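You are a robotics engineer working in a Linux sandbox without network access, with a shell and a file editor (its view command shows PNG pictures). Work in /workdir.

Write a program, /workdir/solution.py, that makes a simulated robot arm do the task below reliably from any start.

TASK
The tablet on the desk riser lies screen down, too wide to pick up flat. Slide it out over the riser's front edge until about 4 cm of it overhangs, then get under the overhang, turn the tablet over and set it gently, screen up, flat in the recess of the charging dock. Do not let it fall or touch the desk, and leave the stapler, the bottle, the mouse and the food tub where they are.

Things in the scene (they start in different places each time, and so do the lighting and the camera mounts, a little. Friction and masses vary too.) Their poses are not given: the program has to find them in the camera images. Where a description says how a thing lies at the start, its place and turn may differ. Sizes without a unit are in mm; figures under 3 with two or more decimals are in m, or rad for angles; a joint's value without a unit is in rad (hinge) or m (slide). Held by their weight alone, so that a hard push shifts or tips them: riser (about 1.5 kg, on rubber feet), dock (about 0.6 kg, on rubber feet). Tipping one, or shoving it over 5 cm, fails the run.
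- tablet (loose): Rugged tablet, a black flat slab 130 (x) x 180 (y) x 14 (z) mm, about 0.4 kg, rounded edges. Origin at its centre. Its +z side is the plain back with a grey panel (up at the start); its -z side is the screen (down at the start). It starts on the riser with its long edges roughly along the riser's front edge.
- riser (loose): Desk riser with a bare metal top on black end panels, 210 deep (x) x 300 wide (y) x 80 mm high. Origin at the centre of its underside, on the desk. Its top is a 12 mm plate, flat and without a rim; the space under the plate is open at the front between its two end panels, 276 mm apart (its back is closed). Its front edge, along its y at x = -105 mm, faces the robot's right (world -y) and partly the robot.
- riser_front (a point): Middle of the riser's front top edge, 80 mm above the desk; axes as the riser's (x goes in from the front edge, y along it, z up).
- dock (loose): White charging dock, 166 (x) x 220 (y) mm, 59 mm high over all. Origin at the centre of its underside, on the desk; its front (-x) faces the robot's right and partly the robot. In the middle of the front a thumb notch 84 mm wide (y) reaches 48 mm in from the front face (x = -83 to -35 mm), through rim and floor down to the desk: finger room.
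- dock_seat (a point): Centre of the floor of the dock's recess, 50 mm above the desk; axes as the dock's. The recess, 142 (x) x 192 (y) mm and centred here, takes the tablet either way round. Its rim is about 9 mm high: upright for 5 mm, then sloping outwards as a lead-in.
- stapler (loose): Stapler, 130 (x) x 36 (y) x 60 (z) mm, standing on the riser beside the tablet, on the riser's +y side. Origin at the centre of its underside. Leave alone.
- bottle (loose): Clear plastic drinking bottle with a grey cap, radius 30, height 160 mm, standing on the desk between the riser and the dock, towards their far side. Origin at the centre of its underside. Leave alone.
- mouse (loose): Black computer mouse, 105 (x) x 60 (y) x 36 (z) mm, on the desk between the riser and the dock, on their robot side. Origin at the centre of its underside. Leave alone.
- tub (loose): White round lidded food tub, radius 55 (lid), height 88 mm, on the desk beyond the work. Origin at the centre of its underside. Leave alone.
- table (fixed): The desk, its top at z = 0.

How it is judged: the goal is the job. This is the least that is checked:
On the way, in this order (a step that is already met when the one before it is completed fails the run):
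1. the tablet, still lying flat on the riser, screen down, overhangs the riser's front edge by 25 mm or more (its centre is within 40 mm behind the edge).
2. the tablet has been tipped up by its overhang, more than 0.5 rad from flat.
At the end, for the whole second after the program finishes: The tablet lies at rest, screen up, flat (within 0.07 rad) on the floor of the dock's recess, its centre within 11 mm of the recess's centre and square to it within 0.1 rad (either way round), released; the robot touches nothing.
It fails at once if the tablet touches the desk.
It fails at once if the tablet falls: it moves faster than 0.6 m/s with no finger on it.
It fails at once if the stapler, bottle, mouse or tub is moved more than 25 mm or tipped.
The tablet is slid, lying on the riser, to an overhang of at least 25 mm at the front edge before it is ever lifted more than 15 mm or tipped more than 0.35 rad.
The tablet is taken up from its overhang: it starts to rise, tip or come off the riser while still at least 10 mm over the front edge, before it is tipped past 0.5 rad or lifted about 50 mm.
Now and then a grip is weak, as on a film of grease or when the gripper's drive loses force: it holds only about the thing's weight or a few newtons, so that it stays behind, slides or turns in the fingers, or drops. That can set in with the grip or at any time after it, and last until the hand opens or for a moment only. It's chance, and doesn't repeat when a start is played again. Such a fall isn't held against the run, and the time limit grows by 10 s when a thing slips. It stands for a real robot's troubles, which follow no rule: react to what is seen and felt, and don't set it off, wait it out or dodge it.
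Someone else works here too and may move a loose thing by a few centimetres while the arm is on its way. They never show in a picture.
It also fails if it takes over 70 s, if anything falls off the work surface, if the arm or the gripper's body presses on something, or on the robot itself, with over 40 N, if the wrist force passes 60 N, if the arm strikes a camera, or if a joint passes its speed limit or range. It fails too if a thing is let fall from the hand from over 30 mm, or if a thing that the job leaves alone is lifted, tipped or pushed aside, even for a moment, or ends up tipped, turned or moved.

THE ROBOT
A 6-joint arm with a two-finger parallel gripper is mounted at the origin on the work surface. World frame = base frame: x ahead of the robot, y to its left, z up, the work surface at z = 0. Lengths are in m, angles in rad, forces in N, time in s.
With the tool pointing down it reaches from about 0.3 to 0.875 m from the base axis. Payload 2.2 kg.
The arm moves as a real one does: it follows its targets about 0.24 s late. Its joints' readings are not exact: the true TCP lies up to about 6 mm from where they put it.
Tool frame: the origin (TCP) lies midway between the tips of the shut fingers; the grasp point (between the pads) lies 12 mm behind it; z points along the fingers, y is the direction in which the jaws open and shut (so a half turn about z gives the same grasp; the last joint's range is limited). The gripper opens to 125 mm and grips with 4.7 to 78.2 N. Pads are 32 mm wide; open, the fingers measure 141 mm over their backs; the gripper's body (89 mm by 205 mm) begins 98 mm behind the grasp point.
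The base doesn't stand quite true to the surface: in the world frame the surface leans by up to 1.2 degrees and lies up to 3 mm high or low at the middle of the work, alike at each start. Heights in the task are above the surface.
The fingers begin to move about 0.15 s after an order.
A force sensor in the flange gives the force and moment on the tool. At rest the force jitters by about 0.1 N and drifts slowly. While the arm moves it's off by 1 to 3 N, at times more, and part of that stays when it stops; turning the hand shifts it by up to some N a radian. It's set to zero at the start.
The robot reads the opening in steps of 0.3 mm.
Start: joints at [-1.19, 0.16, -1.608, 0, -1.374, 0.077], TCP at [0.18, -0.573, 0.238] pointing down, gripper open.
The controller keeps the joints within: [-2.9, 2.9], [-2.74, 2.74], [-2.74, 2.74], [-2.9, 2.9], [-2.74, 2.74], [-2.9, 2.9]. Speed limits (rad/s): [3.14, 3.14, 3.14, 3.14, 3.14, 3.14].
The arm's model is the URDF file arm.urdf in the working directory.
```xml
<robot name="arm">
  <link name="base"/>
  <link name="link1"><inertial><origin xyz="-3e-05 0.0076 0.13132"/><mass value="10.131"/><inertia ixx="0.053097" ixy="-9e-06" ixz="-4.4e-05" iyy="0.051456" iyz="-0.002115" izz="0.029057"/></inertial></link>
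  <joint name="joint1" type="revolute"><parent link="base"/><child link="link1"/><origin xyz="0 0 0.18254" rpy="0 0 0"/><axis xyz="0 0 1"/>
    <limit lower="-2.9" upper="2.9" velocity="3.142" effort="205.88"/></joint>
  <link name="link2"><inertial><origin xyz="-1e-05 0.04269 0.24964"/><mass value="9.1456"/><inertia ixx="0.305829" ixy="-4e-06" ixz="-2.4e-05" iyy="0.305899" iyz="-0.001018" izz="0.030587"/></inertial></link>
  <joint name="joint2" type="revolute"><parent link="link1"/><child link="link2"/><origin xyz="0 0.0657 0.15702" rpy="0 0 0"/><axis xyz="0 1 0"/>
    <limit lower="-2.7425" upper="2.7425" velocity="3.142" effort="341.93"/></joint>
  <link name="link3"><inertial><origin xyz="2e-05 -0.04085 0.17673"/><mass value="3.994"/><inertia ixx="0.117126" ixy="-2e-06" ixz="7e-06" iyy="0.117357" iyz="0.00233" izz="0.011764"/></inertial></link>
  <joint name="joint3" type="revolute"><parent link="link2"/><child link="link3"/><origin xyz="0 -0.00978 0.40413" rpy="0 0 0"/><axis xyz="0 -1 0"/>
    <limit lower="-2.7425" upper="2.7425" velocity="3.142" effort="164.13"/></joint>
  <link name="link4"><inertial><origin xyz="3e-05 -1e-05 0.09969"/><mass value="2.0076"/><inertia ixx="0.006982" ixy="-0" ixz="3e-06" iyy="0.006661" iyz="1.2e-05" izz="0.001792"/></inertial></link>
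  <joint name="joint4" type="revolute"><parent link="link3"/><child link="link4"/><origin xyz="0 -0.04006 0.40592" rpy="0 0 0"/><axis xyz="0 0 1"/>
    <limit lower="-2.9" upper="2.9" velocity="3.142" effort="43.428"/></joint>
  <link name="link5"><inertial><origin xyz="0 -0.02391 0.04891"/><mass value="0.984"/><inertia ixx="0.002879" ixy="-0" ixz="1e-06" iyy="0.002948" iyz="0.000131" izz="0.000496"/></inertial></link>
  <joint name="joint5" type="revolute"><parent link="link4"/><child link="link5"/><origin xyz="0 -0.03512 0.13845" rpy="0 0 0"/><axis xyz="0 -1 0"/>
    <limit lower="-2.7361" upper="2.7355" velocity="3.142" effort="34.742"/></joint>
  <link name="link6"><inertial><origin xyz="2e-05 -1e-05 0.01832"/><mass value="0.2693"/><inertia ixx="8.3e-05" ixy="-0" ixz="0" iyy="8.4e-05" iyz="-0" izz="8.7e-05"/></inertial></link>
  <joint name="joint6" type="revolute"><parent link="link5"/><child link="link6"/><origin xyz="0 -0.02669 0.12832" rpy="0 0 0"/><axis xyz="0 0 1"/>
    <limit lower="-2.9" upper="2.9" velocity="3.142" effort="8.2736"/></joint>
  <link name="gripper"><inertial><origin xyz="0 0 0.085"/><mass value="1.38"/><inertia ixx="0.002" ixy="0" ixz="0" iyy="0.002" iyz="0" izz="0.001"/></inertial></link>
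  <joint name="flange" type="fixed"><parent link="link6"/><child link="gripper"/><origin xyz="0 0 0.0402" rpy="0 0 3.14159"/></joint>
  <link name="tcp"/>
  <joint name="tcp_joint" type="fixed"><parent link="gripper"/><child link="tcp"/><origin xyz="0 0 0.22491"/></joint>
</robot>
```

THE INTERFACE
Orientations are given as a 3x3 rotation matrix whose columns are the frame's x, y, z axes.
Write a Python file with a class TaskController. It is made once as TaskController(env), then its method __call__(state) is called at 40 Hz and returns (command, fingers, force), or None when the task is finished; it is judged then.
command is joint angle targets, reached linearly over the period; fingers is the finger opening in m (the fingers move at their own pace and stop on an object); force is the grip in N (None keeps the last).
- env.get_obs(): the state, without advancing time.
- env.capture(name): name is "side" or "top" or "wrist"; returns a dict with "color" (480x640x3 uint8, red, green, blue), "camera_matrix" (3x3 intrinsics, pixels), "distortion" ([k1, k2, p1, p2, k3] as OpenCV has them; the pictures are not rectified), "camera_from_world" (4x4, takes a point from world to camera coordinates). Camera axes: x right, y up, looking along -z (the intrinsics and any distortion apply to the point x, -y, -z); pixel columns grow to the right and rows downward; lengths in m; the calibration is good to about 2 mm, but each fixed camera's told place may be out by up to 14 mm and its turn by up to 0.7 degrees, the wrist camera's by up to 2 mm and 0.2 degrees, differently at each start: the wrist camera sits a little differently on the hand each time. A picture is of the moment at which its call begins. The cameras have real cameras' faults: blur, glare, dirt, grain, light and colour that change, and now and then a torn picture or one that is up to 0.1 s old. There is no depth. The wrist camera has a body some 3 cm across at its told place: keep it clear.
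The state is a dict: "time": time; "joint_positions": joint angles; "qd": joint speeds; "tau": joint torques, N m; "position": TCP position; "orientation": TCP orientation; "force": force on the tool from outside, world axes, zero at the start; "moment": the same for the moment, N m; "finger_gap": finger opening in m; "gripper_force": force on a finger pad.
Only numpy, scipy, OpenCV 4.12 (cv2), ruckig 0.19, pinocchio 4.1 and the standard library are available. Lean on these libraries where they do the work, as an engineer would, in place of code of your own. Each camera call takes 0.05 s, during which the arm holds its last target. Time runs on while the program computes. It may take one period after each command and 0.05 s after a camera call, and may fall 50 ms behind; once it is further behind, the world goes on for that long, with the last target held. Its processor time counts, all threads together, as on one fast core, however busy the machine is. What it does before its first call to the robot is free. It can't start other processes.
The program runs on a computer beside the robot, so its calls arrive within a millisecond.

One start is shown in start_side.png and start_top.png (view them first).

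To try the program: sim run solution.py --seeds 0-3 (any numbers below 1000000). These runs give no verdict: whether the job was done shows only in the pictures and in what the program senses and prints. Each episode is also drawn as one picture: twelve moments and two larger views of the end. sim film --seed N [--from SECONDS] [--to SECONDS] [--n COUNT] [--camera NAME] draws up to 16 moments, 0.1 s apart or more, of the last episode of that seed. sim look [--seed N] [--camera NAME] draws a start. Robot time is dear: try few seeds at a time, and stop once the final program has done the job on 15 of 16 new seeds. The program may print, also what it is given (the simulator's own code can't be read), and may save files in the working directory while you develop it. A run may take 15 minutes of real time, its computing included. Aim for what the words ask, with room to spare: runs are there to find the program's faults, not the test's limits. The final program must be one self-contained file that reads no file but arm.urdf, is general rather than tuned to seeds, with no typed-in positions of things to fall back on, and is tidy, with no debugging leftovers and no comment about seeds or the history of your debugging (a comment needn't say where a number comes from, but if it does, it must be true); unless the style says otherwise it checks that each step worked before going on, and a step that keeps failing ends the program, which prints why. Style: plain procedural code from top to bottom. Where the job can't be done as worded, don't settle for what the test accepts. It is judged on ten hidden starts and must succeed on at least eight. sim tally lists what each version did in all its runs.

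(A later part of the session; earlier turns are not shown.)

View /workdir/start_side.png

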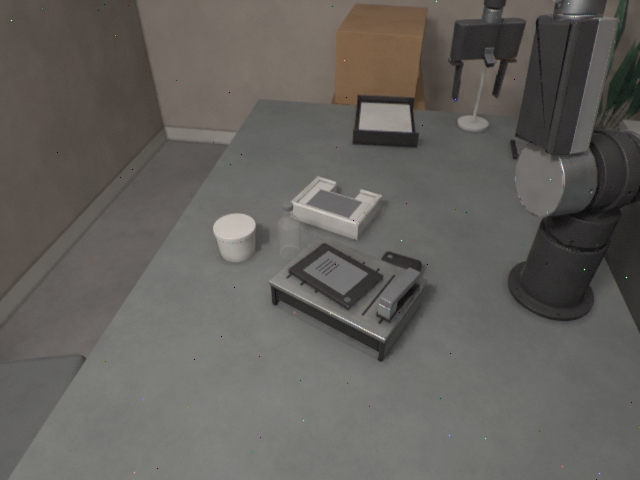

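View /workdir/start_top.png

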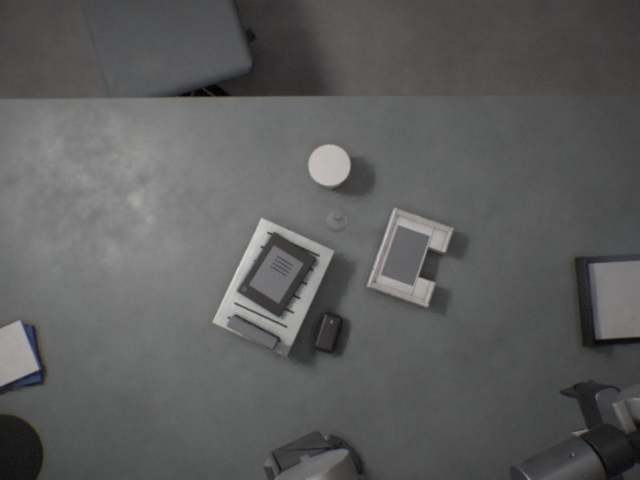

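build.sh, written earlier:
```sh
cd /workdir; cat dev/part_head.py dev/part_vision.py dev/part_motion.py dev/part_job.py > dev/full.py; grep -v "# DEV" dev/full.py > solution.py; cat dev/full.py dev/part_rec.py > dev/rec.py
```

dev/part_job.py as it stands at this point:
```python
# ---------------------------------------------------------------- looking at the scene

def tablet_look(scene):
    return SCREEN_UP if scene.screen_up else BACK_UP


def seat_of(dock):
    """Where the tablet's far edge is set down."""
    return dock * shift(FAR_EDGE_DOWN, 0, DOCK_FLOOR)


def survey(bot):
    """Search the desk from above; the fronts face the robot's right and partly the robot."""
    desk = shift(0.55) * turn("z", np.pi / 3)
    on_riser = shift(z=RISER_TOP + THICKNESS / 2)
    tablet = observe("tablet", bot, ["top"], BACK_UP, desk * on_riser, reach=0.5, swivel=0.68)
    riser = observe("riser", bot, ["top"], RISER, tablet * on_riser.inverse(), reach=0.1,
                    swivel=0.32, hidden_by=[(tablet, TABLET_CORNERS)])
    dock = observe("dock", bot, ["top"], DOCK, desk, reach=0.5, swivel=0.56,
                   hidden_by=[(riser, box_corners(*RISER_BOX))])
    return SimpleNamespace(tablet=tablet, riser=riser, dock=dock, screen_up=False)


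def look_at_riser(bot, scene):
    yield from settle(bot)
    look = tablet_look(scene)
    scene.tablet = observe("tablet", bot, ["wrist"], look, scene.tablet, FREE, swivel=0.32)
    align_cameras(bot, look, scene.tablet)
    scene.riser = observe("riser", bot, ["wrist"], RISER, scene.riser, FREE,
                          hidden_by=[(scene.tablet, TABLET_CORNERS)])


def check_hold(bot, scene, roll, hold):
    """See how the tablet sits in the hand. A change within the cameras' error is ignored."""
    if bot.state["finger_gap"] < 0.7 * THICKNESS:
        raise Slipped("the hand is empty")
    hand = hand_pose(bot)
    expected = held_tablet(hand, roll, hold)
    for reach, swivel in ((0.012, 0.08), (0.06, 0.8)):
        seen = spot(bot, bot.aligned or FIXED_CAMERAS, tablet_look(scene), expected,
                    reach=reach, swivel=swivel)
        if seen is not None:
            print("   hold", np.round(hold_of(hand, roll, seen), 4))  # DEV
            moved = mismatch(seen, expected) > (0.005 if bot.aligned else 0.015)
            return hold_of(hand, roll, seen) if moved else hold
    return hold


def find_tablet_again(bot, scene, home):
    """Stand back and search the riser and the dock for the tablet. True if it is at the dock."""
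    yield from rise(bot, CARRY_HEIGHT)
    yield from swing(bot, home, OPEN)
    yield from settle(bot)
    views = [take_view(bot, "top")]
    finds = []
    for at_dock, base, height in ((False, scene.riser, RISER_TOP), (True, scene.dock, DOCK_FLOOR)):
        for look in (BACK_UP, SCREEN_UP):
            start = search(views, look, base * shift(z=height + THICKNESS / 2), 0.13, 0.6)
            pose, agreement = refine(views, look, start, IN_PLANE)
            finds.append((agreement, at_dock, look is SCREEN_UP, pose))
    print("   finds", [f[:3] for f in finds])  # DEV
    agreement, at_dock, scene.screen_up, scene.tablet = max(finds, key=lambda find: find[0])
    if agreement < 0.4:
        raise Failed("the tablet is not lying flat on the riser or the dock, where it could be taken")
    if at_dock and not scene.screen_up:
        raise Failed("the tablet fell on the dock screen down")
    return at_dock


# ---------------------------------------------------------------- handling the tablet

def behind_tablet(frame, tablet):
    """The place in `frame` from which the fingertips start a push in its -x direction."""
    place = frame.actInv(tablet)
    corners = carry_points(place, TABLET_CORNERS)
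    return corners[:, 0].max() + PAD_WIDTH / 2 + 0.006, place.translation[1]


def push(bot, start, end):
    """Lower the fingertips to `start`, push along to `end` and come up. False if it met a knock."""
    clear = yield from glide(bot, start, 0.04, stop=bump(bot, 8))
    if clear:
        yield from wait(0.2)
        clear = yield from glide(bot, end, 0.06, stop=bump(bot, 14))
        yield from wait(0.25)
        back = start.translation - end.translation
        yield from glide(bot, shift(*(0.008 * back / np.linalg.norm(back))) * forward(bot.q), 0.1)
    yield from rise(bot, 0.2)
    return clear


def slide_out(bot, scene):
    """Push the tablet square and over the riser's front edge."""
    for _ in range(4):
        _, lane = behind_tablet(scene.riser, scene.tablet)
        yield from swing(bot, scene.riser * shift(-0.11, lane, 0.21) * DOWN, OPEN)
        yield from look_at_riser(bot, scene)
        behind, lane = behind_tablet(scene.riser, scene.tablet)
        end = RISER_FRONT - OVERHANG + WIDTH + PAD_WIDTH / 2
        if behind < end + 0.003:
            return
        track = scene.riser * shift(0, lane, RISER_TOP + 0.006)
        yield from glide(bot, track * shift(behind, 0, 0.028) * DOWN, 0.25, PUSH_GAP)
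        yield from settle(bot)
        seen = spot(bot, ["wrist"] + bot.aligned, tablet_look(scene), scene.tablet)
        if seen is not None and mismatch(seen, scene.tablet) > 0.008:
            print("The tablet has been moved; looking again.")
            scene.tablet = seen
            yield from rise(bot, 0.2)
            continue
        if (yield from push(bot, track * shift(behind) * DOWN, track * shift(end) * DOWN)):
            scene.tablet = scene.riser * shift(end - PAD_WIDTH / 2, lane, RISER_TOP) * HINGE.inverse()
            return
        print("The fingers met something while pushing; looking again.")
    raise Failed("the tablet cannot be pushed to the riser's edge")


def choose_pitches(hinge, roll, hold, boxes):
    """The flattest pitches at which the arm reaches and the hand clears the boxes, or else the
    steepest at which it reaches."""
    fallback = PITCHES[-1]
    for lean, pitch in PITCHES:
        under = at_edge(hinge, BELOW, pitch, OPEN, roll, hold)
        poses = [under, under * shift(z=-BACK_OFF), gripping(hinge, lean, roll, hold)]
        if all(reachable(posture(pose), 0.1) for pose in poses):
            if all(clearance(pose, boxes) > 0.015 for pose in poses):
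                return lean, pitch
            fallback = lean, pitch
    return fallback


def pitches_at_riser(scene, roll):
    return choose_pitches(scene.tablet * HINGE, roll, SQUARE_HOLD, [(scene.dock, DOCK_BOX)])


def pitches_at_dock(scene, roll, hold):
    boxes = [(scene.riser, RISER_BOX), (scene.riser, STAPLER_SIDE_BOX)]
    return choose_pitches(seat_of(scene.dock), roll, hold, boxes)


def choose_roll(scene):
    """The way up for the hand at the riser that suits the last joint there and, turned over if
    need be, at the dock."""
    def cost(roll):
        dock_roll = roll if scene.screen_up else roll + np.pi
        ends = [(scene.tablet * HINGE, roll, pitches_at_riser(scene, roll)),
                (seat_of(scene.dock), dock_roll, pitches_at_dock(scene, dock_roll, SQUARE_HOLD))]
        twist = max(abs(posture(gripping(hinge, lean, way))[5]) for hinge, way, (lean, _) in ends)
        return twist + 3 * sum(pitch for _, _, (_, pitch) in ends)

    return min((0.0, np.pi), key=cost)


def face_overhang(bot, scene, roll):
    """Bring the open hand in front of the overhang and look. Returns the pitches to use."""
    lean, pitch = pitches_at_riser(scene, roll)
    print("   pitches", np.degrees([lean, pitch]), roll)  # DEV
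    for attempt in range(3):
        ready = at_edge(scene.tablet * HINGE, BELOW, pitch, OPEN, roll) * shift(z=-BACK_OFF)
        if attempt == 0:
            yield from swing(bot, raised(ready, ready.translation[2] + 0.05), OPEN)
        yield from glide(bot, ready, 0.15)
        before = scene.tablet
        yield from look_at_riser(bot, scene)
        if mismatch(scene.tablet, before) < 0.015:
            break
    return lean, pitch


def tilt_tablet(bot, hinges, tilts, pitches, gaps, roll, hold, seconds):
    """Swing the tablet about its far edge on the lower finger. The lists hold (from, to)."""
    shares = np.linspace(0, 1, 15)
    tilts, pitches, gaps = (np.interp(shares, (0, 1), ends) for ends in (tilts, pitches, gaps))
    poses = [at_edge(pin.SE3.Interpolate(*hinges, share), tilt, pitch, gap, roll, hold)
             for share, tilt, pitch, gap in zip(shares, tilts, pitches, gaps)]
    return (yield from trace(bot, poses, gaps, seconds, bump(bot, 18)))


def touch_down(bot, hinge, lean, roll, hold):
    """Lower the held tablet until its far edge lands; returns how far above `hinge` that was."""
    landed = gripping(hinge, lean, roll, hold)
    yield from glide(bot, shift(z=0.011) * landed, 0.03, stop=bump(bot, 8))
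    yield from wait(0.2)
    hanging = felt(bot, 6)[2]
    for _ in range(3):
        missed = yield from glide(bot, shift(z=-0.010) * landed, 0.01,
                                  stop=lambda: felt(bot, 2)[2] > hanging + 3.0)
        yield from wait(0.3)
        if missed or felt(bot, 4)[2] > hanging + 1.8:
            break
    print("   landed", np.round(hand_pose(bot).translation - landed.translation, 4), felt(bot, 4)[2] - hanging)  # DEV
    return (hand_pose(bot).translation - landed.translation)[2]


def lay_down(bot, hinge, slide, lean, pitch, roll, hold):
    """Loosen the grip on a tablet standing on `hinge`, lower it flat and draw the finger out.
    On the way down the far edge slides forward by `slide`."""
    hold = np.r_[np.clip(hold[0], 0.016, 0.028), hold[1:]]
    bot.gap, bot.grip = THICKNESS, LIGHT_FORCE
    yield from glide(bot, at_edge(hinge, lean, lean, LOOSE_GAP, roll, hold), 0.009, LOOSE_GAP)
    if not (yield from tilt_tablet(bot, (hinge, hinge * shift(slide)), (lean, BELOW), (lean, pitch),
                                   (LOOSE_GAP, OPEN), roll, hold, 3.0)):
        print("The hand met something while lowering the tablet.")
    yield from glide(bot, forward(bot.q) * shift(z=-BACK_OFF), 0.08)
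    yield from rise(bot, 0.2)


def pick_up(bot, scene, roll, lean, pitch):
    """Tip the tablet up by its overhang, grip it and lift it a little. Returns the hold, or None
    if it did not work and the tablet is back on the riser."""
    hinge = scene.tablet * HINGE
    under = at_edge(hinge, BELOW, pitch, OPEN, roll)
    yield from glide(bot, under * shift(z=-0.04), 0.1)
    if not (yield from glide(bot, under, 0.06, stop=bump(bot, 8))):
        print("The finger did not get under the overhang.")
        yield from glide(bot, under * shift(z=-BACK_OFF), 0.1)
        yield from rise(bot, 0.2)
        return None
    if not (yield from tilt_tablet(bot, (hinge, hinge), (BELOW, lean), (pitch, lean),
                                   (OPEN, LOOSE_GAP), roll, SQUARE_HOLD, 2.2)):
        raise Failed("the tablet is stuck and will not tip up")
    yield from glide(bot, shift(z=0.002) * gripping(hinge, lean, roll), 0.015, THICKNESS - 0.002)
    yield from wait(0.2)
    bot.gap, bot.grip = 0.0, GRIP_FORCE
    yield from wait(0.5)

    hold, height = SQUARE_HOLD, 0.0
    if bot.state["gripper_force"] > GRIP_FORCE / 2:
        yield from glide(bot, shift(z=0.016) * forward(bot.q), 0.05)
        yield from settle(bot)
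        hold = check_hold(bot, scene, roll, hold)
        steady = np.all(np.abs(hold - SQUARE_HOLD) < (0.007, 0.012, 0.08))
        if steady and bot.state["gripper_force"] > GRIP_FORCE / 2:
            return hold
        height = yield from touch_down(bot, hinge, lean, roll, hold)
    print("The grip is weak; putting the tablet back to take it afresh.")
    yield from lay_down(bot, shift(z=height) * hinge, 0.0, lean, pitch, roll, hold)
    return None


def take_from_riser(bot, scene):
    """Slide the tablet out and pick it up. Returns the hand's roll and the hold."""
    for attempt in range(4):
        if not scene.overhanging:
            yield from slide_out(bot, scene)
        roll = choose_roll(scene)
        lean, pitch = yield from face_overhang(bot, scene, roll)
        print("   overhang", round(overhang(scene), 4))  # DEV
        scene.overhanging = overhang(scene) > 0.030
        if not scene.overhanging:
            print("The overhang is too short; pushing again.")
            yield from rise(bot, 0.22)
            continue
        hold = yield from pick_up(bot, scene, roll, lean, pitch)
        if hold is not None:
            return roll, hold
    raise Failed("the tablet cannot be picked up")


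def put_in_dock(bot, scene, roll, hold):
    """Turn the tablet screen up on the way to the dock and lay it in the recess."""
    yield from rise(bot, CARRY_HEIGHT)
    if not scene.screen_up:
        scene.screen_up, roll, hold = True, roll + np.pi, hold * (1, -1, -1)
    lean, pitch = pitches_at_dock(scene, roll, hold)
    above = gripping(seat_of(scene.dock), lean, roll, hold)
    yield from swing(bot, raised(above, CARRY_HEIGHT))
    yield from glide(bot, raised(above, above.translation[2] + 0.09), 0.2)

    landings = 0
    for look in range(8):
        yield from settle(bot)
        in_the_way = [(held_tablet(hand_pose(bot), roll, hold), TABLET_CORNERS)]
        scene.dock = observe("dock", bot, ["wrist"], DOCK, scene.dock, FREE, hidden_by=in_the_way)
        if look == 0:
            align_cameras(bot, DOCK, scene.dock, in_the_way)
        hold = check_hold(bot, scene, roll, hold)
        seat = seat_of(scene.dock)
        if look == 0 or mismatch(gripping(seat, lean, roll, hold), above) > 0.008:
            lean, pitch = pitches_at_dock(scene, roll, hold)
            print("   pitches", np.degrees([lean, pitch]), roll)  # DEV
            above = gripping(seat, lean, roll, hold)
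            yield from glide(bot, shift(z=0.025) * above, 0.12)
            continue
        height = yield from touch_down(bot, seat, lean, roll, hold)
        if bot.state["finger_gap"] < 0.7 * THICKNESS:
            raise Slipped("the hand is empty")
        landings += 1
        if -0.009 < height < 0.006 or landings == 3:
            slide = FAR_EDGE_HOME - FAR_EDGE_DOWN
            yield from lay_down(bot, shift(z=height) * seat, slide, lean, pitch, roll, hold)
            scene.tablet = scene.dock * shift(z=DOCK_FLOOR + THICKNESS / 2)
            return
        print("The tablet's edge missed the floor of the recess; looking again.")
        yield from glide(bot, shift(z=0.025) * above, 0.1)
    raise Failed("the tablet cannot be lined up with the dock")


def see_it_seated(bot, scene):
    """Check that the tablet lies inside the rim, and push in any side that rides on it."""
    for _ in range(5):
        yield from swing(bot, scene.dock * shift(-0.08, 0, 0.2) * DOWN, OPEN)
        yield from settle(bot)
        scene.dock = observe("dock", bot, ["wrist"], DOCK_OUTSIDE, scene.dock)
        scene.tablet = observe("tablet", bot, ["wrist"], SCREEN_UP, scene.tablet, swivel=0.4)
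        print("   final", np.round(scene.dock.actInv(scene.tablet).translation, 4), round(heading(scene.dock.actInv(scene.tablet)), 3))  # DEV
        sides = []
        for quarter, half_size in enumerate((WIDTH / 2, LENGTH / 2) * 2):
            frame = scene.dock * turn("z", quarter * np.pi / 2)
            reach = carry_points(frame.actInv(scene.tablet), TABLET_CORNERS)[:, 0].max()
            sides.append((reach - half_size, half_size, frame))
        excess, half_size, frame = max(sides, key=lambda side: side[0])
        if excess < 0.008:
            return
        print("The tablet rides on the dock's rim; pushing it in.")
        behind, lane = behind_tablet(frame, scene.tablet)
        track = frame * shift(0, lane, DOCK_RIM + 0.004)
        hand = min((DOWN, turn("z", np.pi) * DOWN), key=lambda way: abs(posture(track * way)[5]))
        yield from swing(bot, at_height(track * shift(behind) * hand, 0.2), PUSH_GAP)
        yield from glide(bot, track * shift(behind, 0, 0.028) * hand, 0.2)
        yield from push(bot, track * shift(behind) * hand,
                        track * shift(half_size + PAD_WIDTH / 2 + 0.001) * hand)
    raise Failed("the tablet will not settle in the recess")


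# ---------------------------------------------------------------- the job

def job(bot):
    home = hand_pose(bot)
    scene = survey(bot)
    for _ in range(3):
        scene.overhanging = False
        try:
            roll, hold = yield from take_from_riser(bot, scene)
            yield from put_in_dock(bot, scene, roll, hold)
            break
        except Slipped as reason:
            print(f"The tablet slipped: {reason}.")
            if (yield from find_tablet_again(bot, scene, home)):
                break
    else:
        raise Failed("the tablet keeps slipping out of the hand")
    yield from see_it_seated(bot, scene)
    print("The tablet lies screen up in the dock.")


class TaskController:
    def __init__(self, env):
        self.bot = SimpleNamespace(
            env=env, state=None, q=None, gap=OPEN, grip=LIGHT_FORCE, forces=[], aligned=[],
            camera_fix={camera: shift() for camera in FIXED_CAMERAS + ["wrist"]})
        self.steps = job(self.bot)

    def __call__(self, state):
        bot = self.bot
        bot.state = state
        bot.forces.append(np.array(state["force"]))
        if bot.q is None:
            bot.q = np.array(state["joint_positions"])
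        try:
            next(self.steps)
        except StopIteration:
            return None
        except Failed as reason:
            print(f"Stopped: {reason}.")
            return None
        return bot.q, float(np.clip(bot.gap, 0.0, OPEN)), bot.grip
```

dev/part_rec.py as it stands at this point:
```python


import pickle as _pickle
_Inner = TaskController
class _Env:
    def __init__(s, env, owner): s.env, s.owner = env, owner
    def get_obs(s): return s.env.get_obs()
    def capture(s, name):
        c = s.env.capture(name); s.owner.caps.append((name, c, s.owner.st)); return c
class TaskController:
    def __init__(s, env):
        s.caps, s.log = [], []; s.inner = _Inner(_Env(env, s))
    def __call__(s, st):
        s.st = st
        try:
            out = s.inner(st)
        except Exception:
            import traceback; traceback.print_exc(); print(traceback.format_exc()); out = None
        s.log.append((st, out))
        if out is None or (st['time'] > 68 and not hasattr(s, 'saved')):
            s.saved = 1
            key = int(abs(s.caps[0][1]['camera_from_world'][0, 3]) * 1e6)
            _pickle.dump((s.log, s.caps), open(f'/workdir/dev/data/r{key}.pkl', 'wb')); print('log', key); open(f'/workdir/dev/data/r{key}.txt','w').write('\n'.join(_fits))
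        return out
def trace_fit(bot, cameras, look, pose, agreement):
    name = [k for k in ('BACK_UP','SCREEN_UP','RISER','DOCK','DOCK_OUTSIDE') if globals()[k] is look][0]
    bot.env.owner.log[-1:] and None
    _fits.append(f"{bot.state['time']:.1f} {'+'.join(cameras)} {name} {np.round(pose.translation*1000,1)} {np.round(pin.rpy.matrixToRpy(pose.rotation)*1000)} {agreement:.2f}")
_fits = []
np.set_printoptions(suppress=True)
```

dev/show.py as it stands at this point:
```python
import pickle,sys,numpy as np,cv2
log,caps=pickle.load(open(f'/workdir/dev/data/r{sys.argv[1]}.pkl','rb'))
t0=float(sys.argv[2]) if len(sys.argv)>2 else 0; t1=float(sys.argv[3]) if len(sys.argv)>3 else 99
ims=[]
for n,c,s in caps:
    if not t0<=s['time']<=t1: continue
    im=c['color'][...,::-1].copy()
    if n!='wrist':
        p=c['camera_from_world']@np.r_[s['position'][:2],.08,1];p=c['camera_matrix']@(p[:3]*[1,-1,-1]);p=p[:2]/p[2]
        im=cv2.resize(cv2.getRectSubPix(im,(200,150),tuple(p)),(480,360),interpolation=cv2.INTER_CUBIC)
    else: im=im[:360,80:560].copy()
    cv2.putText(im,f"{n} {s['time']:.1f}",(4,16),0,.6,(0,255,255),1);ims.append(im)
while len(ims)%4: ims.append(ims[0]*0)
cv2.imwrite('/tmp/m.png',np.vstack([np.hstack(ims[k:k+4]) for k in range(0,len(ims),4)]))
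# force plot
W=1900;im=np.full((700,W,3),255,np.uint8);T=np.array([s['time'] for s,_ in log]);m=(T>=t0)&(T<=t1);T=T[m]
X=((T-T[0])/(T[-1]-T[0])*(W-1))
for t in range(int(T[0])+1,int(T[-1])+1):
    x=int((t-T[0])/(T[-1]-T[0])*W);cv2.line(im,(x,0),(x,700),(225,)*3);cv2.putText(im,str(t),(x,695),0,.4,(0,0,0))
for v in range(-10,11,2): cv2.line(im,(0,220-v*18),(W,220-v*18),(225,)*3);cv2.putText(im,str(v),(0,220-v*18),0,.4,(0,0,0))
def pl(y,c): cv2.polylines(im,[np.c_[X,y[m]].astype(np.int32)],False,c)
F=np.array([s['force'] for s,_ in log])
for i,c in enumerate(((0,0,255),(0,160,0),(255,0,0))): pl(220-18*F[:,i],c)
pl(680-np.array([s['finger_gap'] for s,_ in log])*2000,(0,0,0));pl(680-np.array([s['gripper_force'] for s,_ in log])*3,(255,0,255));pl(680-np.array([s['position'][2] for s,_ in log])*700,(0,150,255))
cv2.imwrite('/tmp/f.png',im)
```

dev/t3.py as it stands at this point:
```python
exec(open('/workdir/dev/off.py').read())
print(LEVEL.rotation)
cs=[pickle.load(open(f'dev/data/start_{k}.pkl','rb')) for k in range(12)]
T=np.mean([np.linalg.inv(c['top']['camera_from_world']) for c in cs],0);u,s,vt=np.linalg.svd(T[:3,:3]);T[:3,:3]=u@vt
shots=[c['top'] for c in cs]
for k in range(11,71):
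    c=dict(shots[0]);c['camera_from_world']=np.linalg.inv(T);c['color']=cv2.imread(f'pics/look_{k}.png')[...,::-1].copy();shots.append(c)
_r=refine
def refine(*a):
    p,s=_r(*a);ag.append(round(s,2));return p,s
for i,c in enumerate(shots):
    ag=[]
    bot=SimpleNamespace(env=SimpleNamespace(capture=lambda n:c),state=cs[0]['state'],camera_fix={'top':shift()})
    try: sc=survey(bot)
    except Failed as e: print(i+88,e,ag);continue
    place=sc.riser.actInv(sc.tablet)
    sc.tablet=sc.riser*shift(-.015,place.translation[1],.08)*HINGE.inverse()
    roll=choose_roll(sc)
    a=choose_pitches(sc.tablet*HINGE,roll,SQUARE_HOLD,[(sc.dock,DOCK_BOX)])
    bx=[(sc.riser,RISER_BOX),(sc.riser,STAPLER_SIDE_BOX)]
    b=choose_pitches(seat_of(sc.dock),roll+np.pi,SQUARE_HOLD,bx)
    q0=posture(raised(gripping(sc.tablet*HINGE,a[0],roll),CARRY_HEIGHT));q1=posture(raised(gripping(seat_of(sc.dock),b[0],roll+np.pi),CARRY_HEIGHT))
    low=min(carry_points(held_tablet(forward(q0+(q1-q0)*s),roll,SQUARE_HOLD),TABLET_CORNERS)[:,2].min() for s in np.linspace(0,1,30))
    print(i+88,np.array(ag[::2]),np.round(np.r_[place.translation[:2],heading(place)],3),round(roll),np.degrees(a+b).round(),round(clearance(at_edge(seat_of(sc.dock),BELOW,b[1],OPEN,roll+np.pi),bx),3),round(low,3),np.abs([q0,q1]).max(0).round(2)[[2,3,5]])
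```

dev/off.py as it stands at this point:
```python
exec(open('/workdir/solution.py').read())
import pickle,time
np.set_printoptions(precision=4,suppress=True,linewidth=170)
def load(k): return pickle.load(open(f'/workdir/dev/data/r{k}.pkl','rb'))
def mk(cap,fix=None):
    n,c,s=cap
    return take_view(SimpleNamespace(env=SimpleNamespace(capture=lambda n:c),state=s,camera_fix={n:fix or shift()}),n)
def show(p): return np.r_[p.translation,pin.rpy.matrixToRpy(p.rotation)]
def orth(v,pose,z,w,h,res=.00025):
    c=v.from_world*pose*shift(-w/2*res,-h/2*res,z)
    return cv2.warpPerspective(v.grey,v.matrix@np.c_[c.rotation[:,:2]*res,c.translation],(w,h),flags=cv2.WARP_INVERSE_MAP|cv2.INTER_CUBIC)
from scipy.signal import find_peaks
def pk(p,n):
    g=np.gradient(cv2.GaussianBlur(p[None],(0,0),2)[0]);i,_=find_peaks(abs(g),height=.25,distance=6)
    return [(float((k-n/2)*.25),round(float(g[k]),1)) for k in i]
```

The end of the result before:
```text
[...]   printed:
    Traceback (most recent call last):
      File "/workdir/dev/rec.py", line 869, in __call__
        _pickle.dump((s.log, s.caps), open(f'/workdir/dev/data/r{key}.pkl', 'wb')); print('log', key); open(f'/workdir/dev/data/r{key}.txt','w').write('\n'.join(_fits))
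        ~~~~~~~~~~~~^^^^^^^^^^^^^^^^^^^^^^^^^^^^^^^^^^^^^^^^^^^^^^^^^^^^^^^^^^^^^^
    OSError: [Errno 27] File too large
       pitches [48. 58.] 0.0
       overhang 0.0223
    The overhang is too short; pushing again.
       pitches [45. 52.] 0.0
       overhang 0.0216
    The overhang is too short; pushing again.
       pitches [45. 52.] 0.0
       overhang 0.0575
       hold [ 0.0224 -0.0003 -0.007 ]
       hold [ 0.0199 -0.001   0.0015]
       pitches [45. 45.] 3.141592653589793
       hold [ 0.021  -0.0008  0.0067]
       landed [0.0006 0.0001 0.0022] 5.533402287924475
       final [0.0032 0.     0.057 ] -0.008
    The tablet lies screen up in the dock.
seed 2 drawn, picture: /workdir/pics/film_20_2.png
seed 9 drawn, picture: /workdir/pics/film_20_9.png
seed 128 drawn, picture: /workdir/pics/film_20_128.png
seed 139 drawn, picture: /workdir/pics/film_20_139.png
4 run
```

```bash
cd /workdir; cat dev/data/r24408.txt; echo; echo; cat dev/data/r887.txt; python3 dev/show.py 24408 40; cp /tmp/m.png /tmp/m1.png;  python3 dev/show.py 887 10 16; ls -la dev/data
```

View /workdir/pics/film_20_9.png

View /tmp/m.png

View /tmp/m1.png

```text
0.0 top BACK_UP [ 513.7 -100.9   87. ] [  0.  -0. 996.] 0.79
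0.0 top BACK_UP [ 513.7 -101.    87. ] [  0.  -0. 995.] 0.78
0.0 top RISER [482.2 -98.1   0. ] [   0.   -0. 1154.] 0.82
0.0 top RISER [482.1 -98.1   0. ] [   0.   -0. 1154.] 0.82
0.0 top DOCK [514.5 203.4   0. ] [   0.   -0. 1255.] 0.98
0.0 top DOCK [514.5 203.3   0. ] [   0.   -0. 1254.] 0.96
2.5 wrist BACK_UP [ 503.1 -102.6   86. ] [  -7.   -3. 1003.] 0.62
2.5 wrist BACK_UP [ 503.  -102.5   85.8] [ -13.   -5. 1003.] 0.64
2.5 top BACK_UP [ 513.9 -100.8   86. ] [-10.  -4. 995.] 0.89
2.5 top BACK_UP [ 513.9 -100.8   86. ] [-10.  -4. 995.] 0.91
2.5 side BACK_UP [504.4 -68.2  85.8] [ -10.   -4. 1021.] 0.59
2.5 side BACK_UP [504.4 -68.2  85.8] [ -10.   -4. 1019.] 0.58
2.5 wrist RISER [472.1 -98.9  -2.1] [  -8.   -6. 1161.] 0.62
2.5 wrist RISER [472.3 -98.7  -2. ] [ -11.   -9. 1161.] 0.63
4.7 wrist+top+side BACK_UP [ 503.1 -103.5   85.9] [ -10.   -4. 1002.] 0.56
4.7 wrist+top+side BACK_UP [ 503.1 -103.4   85.9] [ -10.   -4. 1003.] 0.55
14.6 wrist BACK_UP [ 476.4 -187.    86.3] [ -13.   -6. 1160.] 0.63
14.6 wrist BACK_UP [ 476.2 -187.3   86.7] [ -14.   -6. 1158.] 0.61
14.6 top BACK_UP [ 478.  -187.4   86.5] [ -14.   -6. 1166.] 0.92
14.6 top BACK_UP [ 478.1 -187.4   86.5] [ -14.   -6. 1166.] 0.92
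14.6 side BACK_UP [ 477.9 -182.3   86.5] [ -14.   -6. 1171.] 0.63
14.6 side BACK_UP [ 477.9 -182.2   86.5] [ -14.   -6. 1170.] 0.63
14.6 wrist RISER [ 504.3 -120.4    1.6] [  -6.   -5. 1149.] 0.72
14.6 wrist RISER [ 504.2 -120.6    1.7] [  -5.   -4. 1149.] 0.73
22.6 top+side BACK_UP [ 485.5 -164.7  147.8] [ -18.  779. 1147.] 0.69
22.6 top+side BACK_UP [ 485.6 -164.8  147.8] [ -17.  779. 1148.] 0.68
27.5 wrist DOCK [496.3 201.1  -6.4] [   1.   -0. 1257.] 0.73
27.5 wrist DOCK [496.3 201.4  -6.8] [   1.   -1. 1257.] 0.73
27.5 top DOCK [502.4 202.9  -6.6] [   1.   -1. 1256.] 0.85
27.5 top DOCK [502.4 202.8  -6.6] [   1.   -1. 1256.] 0.85
27.5 side DOCK [506.9 180.   -6.7] [   1.   -1. 1235.] 0.69
27.5 side DOCK [506.9 180.   -6.7] [   1.   -1. 1235.] 0.69
27.5 top+side SCREEN_UP [520.1 227.9 191. ] [  -4.  837. 1251.] 0.48
27.5 top+side SCREEN_UP [519.8 228.  190.9] [  -5.  837. 1249.] 0.47
29.4 wrist DOCK [477.4 190.2  -6. ] [  -1.   -2. 1257.] 0.66
29.4 wrist DOCK [477.4 190.5  -6.4] [  -2.   -3. 1257.] 0.67
29.4 top+side SCREEN_UP [504.2 221.  122.9] [   1.  837. 1257.] 0.60
29.4 top+side SCREEN_UP [504.2 221.1 122.8] [   1.  837. 1258.] 0.60
31.1 wrist DOCK [477.9 190.8  -9.1] [  -4.   -2. 1257.] 0.81
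31.1 wrist DOCK [478.  190.9  -9.1] [  -6.   -1. 1255.] 0.81
31.1 top+side SCREEN_UP [487.  216.3 126.5] [  -1.  957. 1256.] 0.67
31.1 top+side SCREEN_UP [486.9 216.3 126.5] [  -2.  957. 1255.] 0.69
42.8 wrist DOCK_OUTSIDE [480.  191.6  -9.1] [  -5.   -2. 1258.] 0.96
42.8 wrist DOCK_OUTSIDE [480.1 191.6  -9.1] [  -5.   -2. 1258.] 0.94
42.8 wrist SCREEN_UP [483.6 196.7  47.9] [  -5.   -2. 1255.] 0.37
42.8 wrist SCREEN_UP [483.5 196.8  47.9] [  -5.   -2. 1253.] 0.36
42.8 wrist SCREEN_UP [483.8 196.7  47.9] [  -5.   -2. 1256.] 0.34
42.8 wrist SCREEN_UP [483.6 196.9  47.9] [  -5.   -2. 1255.] 0.35

0.0 top BACK_UP [ 647.8 -138.    87. ] [   0.   -0. 1121.] 0.93
0.0 top BACK_UP [ 647.8 -138.    87. ] [   0.   -0. 1120.] 0.92
0.0 top RISER [ 627.4 -135.7    0. ] [   0.   -0. 1019.] 0.81
0.0 top RISER [ 627.4 -135.7    0. ] [   0.   -0. 1019.] 0.81
0.0 top DOCK [666.9 124.2   0. ] [   0.   -0. 1229.] 0.97
0.0 top DOCK [666.9 124.2   0. ] [   0.   -0. 1229.] 0.97
2.3 wrist BACK_UP [ 648.8 -136.4   87. ] [  -3.   -6. 1111.] 0.74
2.3 wrist BACK_UP [ 648.8 -136.3   87. ] [  -5.  -12. 1111.] 0.76
2.3 top BACK_UP [ 647.8 -137.8   87. ] [  -4.   -9. 1122.] 0.77
2.3 top BACK_UP [ 647.9 -137.6   87. ] [  -4.   -9. 1121.] 0.81
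2.3 side BACK_UP [ 643.  -121.5   87.1] [  -4.   -9. 1116.] 0.76
2.3 side BACK_UP [ 643.  -121.5   87.1] [  -4.   -9. 1116.] 0.76
2.3 wrist RISER [ 628.8 -133.8   -0. ] [  -1.   -7. 1009.] 0.64
2.3 wrist RISER [ 628.9 -133.7   -0.1] [  -3.  -10. 1008.] 0.64
4.5 wrist+top+side BACK_UP [ 648.8 -136.6   87. ] [  -4.   -9. 1112.] 0.58
4.5 wrist+top+side BACK_UP [ 648.7 -136.6   87. ] [  -4.   -9. 1112.] 0.58
14.4 wrist BACK_UP [ 593.5 -205.8   88.1] [  -2.   -3. 1006.] 0.90
14.4 wrist BACK_UP [ 593.4 -206.    88.3] [  -3.   -1. 1007.] 0.90
14.4 top BACK_UP [ 596.3 -205.6   88.2] [  -3.   -2. 1009.] 0.92
14.4 top BACK_UP [ 596.3 -205.6   88.2] [  -3.   -2. 1008.] 0.91
14.4 side BACK_UP [ 597.1 -202.1   88.2] [  -3.   -2. 1003.] 0.84
14.4 side BACK_UP [ 597.1 -202.    88.2] [  -3.   -2. 1004.] 0.84
14.4 wrist RISER [ 690.6 -106.     2.1] [  -5.   -6. 1008.] 0.59
14.4 wrist RISER [ 690.1 -107.1    2. ] [  -7.   -5. 1006.] 0.60
22.4 top+side BACK_UP [ 606.7 -185.5  149.3] [   4.  783. 1014.] 0.92
22.4 top+side BACK_UP [ 606.7 -185.5  149.3] [   3.  783. 1013.] 0.91
27.3 wrist DOCK [665.2 122.5  -2.7] [  -3.   -2. 1217.] 0.80
27.3 wrist DOCK [665.3 122.5  -2.9] [  -4.   -2. 1216.] 0.79
27.3 top DOCK [669.3 125.2  -2.8] [  -3.   -2. 1212.] 0.35
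27.3 top DOCK [669.3 125.1  -2.8] [  -3.   -2. 1211.] 0.35
27.3 top DOCK [669.3 125.1  -2.8] [  -3.   -2. 1210.] 0.35
27.3 top DOCK [669.3 125.2  -2.8] [  -3.   -2. 1211.] 0.35
27.3 side DOCK [666.8 113.   -2.8] [  -3.   -2. 1217.] 0.73
27.3 side DOCK [666.8 113.   -2.8] [  -3.   -2. 1217.] 0.73
27.3 side SCREEN_UP [674.  154.7 196.1] [ -12.  959. 1217.] 0.73
27.3 side SCREEN_UP [674.2 154.7 196. ] [ -15.  959. 1213.] 0.72
29.2 wrist DOCK [665.5 122.3  -3. ] [  -5.   -3. 1217.] 0.94
29.2 wrist DOCK [665.5 122.1  -2.8] [  -6.   -3. 1217.] 0.95
29.2 side SCREEN_UP [675.9 148.4 130.9] [  -5.  958. 1213.] 0.74
29.2 side SCREEN_UP [676.1 148.5 130.7] [  -4.  958. 1214.] 0.74
41.0 wrist DOCK_OUTSIDE [667.6 125.1  -2.8] [  -6.   -3. 1219.] 0.88
41.0 wrist DOCK_OUTSIDE [667.6 125.1  -2.8] [  -6.   -3. 1219.] 0.86
41.0 wrist SCREEN_UP [670.4 126.2  54.2] [  -6.   -3. 1216.] 0.68
41.0 wrist SCREEN_UP [670.3 126.3  54.2] [  -6.   -3. 1215.] 0.66total 325916
drwxr-xr-x 2 agent agent     4096 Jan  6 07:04 .
drwxr-xr-x 3 agent agent     4096 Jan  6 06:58 ..
-rw-r--r-- 1 agent agent 22480666 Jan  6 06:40 p1_-196.pkl
-rw-r--r-- 1 agent agent 22477466 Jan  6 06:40 p1_265.pkl
-rw-r--r-- 1 agent agent 67108864 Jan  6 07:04 r23446.pkl
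-rw-r--r-- 1 agent agent 56344089 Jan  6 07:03 r24408.pkl
-rw-r--r-- 1 agent agent     3091 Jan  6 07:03 r24408.txt
-rw-r--r-- 1 agent agent 30455033 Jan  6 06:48 r34456.pkl
-rw-r--r-- 1 agent agent 54519072 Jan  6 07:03 r7830.pkl
-rw-r--r-- 1 agent agent     2959 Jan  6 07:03 r7830.txt
-rw-r--r-- 1 agent agent 47093367 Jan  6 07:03 r887.pkl
-rw-r--r-- 1 agent agent     2831 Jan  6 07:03 r887.txt
-rw-r--r-- 1 agent agent  2766856 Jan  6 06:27 start_0.pkl
-rw-r--r-- 1 agent agent  2766856 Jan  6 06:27 start_1.pkl
-rw-r--r-- 1 agent agent  2766856 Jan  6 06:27 start_10.pkl
-rw-r--r-- 1 agent agent  2766856 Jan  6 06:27 start_11.pkl
-rw-r--r-- 1 agent agent  2766856 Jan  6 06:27 start_2.pkl
-rw-r--r-- 1 agent agent  2766856 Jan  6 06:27 start_3.pkl
-rw-r--r-- 1 agent agent  2766856 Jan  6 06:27 start_4.pkl
-rw-r--r-- 1 agent agent  2766856 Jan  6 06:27 start_5.pkl
-rw-r--r-- 1 agent agent  2766856 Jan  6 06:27 start_6.pkl
-rw-r--r-- 1 agent agent  2766856 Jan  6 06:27 start_7.pkl
-rw-r--r-- 1 agent agent  2766856 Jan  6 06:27 start_8.pkl
-rw-r--r-- 1 agent agent  2766856 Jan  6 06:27 start_9.pkl
```

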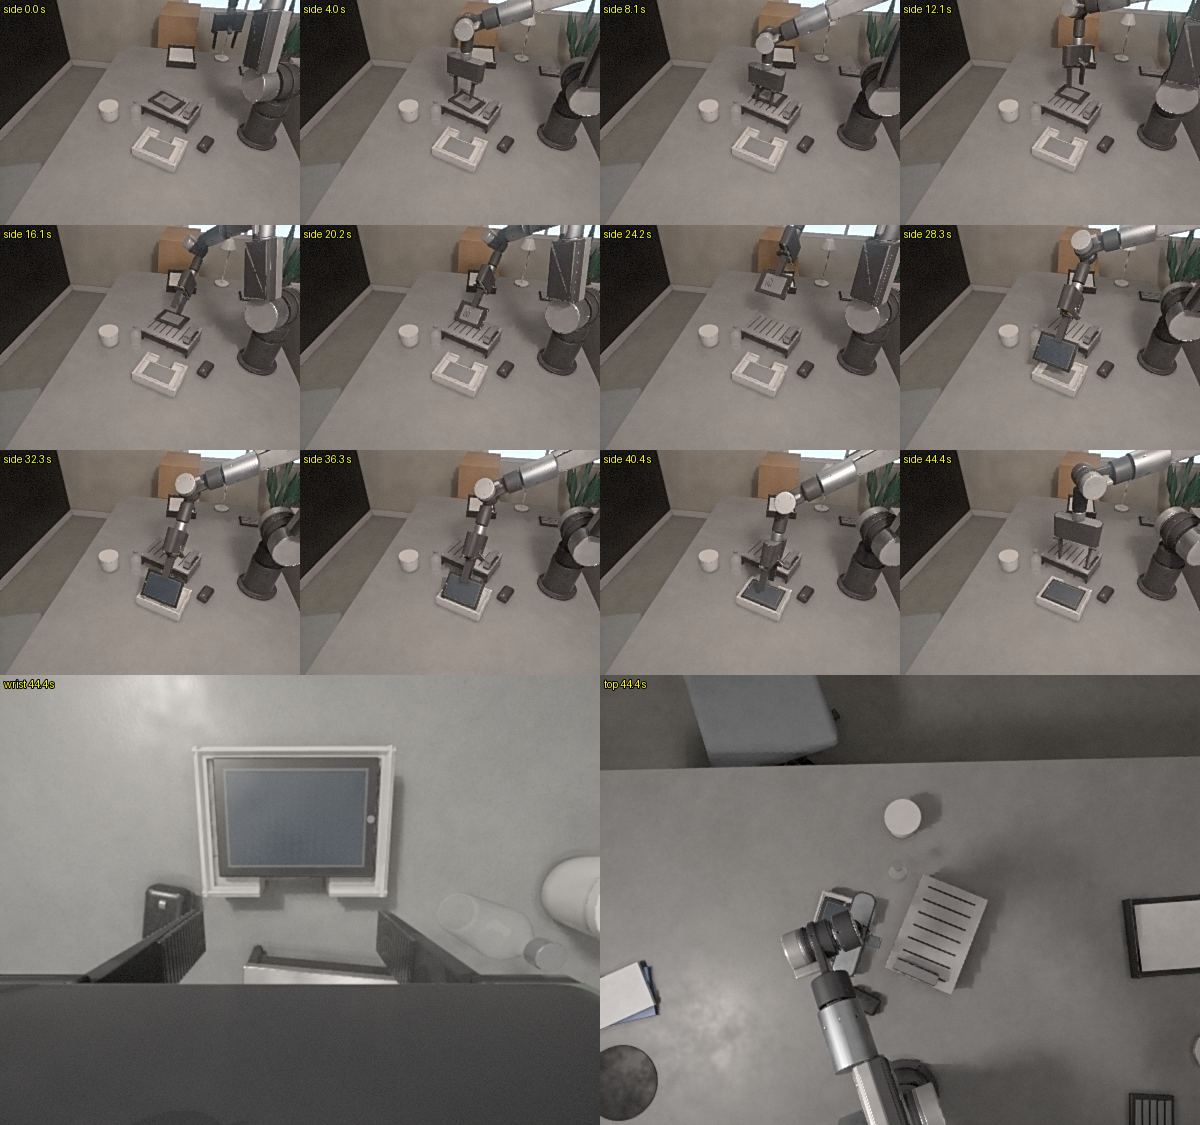

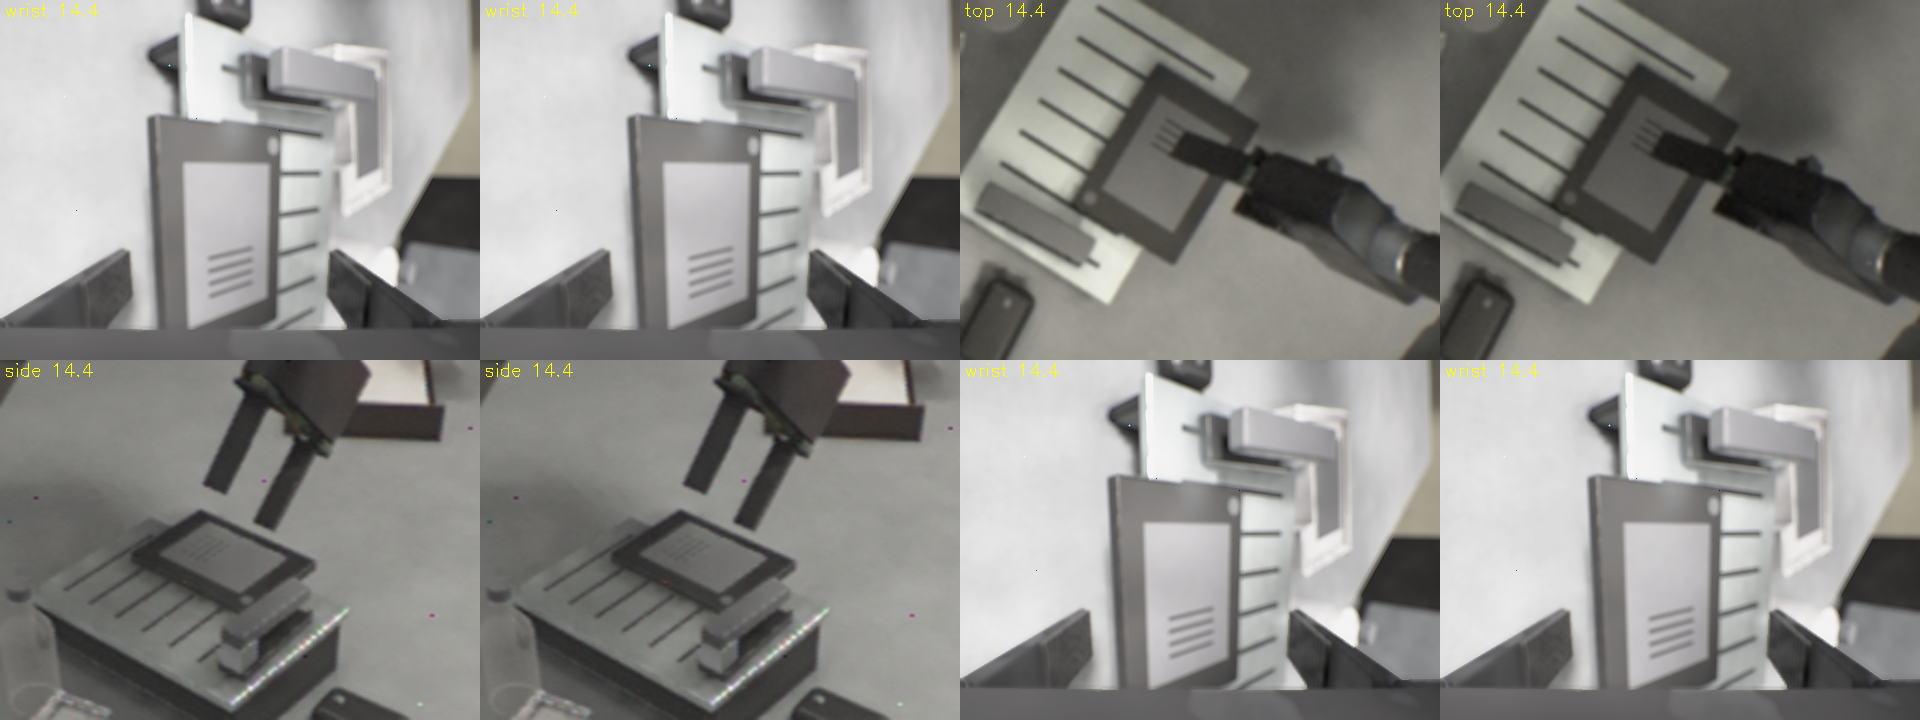

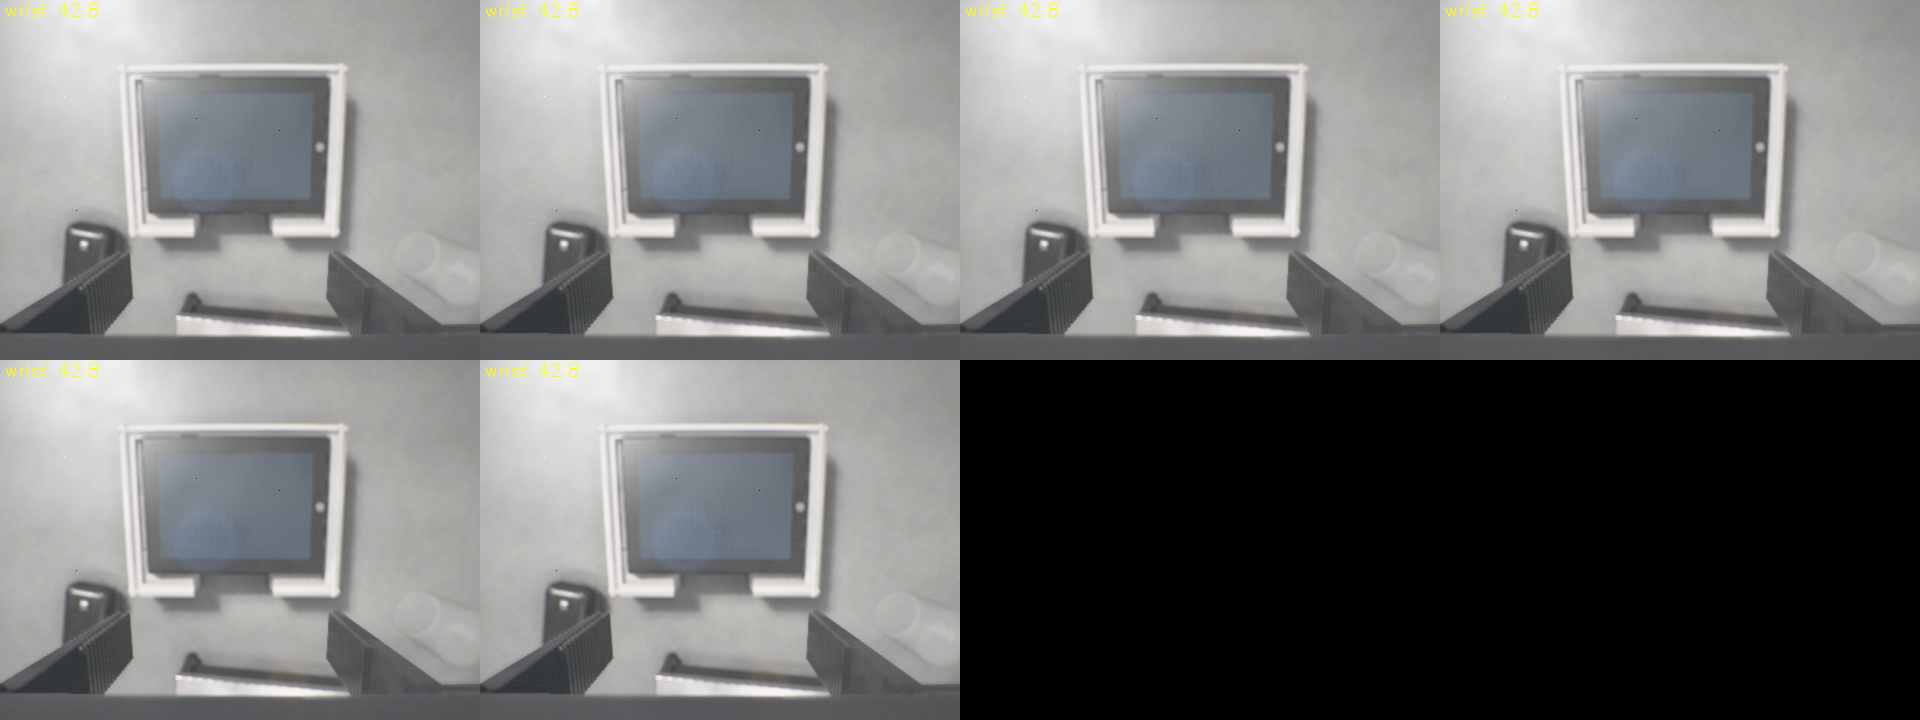

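```bash
cd /workdir; python3 - <<'E'
s=open('dev/part_job.py').read()
a=s.index("def look_at_riser");b=s.index("def find_tablet_again")
s=s[:a]+'''def look_at_tablet(bot, scene):
    yield from settle(bot)
    look = tablet_look(scene)
    scene.tablet = observe("tablet", bot, ["wrist"], look, scene.tablet, FREE, swivel=0.32)
    align_cameras(bot, look, scene.tablet)


def confirm_holding(bot):
    if bot.state["finger_gap"] < 0.7 * THICKNESS:
        raise Slipped("the hand is empty")


def check_hold(bot, scene, roll, hold):
    """See how the tablet sits in the hand. A change within the cameras' error is ignored."""
    confirm_holding(bot)
    hand = hand_pose(bot)
    error = np.array([0.006, 0.0045, 0.025]) * (1 if bot.aligned else 3)
    for reach, swivel in ((0.06, 0.8), (0.012, 0.08)):
        seen = spot(bot, bot.aligned or FIXED_CAMERAS, tablet_look(scene),
                    held_tablet(hand, roll, hold), reach=reach, swivel=swivel)
        if seen is None:
            continue
        now = hold_of(hand, roll, seen)
        print("   hold", np.round(now, 4))  # DEV
        if 0.0 < now[0] < 0.05:
            return now if np.any(np.abs(now - hold) > error) else hold
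    print("The cameras do not show the hold; going by the finger gap.")
    return hold


'''+s[b:]
s=s.replace('''        yield from look_at_riser(bot, scene)
        behind, lane''','''        yield from look_at_tablet(bot, scene)
        scene.riser = observe("riser", bot, ["wrist"], RISER, scene.riser, FREE,
                              hidden_by=[(scene.tablet, TABLET_CORNERS)])
        behind, lane''')
s=s.replace('''        yield from look_at_riser(bot, scene)
        if mismatch(scene.tablet, before) < 0.015:
            break
    return lean, pitch''','''        yield from look_at_tablet(bot, scene)
        if mismatch(scene.tablet, before) < 0.015:
            break
    if "top" in bot.aligned:
        riser = spot(bot, ["top"], RISER, scene.riser, swivel=0.12,
                     hidden_by=[(scene.tablet, TABLET_CORNERS)])
        scene.riser = scene.riser if riser is None else riser
    return lean, pitch''')
s=s.replace('''    for attempt in range(4):
        if not scene.overhanging:
            yield from slide_out(bot, scene)
''','''    yield from slide_out(bot, scene)
    for _ in range(4):
''').replace('''        scene.overhanging = overhang(scene) > 0.030
        if not scene.overhanging:
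            print("The overhang is too short; pushing again.")
            yield from rise(bot, 0.22)
''','''        if overhang(scene) < 0.030:
            print("The overhang is too short; pushing again.")
            yield from rise(bot, 0.22)
            yield from slide_out(bot, scene)
''').replace("        scene.overhanging = False\n","")
s=s.replace('''        if bot.state["finger_gap"] < 0.7 * THICKNESS:
            raise Slipped("the hand is empty")
        landings''','''        confirm_holding(bot)
        landings''')
s=s.replace("DOCK_OUTSIDE, scene.dock)","DOCK_OUTSIDE, scene.dock, FREE)").replace("SCREEN_UP, scene.tablet, swivel=0.4)","SCREEN_UP, scene.tablet, FREE, swivel=0.4)")
open('dev/part_job.py','w').write(s)
s=open('dev/part_rec.py').read()
s=s.replace("s.owner.caps.append((name, c, s.owner.st))","s.owner.caps.append((name, dict(c), s.owner.st))")
s=s.replace("            _pickle.dump","            for _, c, _ in s.caps:\n                if c['color'].ndim == 3: c['color'] = cv2.imencode('.jpg', c['color'], [cv2.IMWRITE_JPEG_QUALITY, 97, cv2.IMWRITE_JPEG_SAMPLING_FACTOR, cv2.IMWRITE_JPEG_SAMPLING_FACTOR_444])[1]\n            _pickle.dump").replace("st['time'] > 68","st['time'] > 68.5")
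open('dev/part_rec.py','w').write(s)
dec="\nfor _,c,_ in caps:\n    if c['color'].ndim<3: c['color']=cv2.imdecode(c['color'],1)\n"
s=open('dev/show.py').read()
s=s.replace("'rb'))\n","'rb'))"+dec,1).replace("    im=c['color'][...,::-1].copy()","    if (n,s['time']) in seen: continue\n    seen.add((n,s['time']));im=c['color'][...,::-1].copy()").replace("ims=[]","ims=[];seen=set()")
open('dev/show.py','w').write(s)
s=open('dev/off.py').read()
s=s.replace("def load(k): return pickle.load(open(f'/workdir/dev/data/r{k}.pkl','rb'))","def load(k):\n    log,caps=pickle.load(open(f'/workdir/dev/data/r{k}.pkl','rb'))"+dec.replace("\n","\n    ")+"return log,caps")
open('dev/off.py','w').write(s)
E
rm dev/data/r23446.pkl; sh dev/build.sh; python3 - <<'E'
exec(open('/workdir/dev/off.py').read())
for k,d in ((24408,shift(.48,.1916,-.0091)*turn('z',1.258)),(887,shift(.6676,.1251,-.0028)*turn('z',1.219)),(7830,shift(.651,-.232,-.003)*turn('z',.825))):
    log,caps=load(k);v=[mk(caps[-1])]
    d2,a=refine(v,DOCK_OUTSIDE,search(v,DOCK_OUTSIDE,d,.06,.2),FREE)
    for look in (SCREEN_UP,SCREEN_UP[4:],BACK_UP):
        t,b=refine(v,look,search(v,look,d*shift(z=.057),.06,.4),FREE);print(show(d2),a,show(d2.actInv(t)),b)
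E
```

```text
[ 0.4799  0.1911 -0.005  -0.0027  0.0003  1.2579] 0.9503105590062112 [ 0.0061 -0.002   0.0588 -0.0002  0.0025 -0.0029] 0.6526717557251909
[ 0.4799  0.1911 -0.005  -0.0027  0.0003  1.2579] 0.9503105590062112 [ 0.0062 -0.0019  0.0581  0.0003  0.0023 -0.0024] 0.8017241379310345
[ 0.4799  0.1911 -0.005  -0.0027  0.0003  1.2579] 0.9503105590062112 [ 0.0016 -0.0031  0.0613  0.0026 -0.0017 -0.0034] 0.43388429752066116
[ 0.6675  0.1251 -0.0029 -0.0012 -0.001   1.2201] 0.84472049689441 [ 0.0022 -0.0024  0.0554  0.0002 -0.002  -0.0049] 0.7099236641221374
[ 0.6675  0.1251 -0.0029 -0.0012 -0.001   1.2201] 0.84472049689441 [ 0.0021 -0.0023  0.0568  0.0027 -0.0008 -0.0044] 0.9482758620689655
[ 0.6675  0.1251 -0.0029 -0.0012 -0.001   1.2201] 0.84472049689441 [ 0.0066 -0.0039  0.0589  0.0016  0.002  -0.0037] 0.36363636363636365
[ 0.6516 -0.2323 -0.0029  0.0021 -0.0013  0.8248] 0.9316770186335404 [ 0.0029 -0.0003  0.0604 -0.0018  0.0005 -0.0076] 0.5648854961832062
[ 0.6516 -0.2323 -0.0029  0.0021 -0.0013  0.8248] 0.9316770186335404 [ 0.0029 -0.0004  0.0591 -0.0008  0.0019 -0.0081] 0.8017241379310345
[ 0.6516 -0.2323 -0.0029  0.0021 -0.0013  0.8248] 0.9316770186335404 [ 0.0031 -0.0025  0.0629 -0.0026  0.0009  0.0005] 0.5082644628099173
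```

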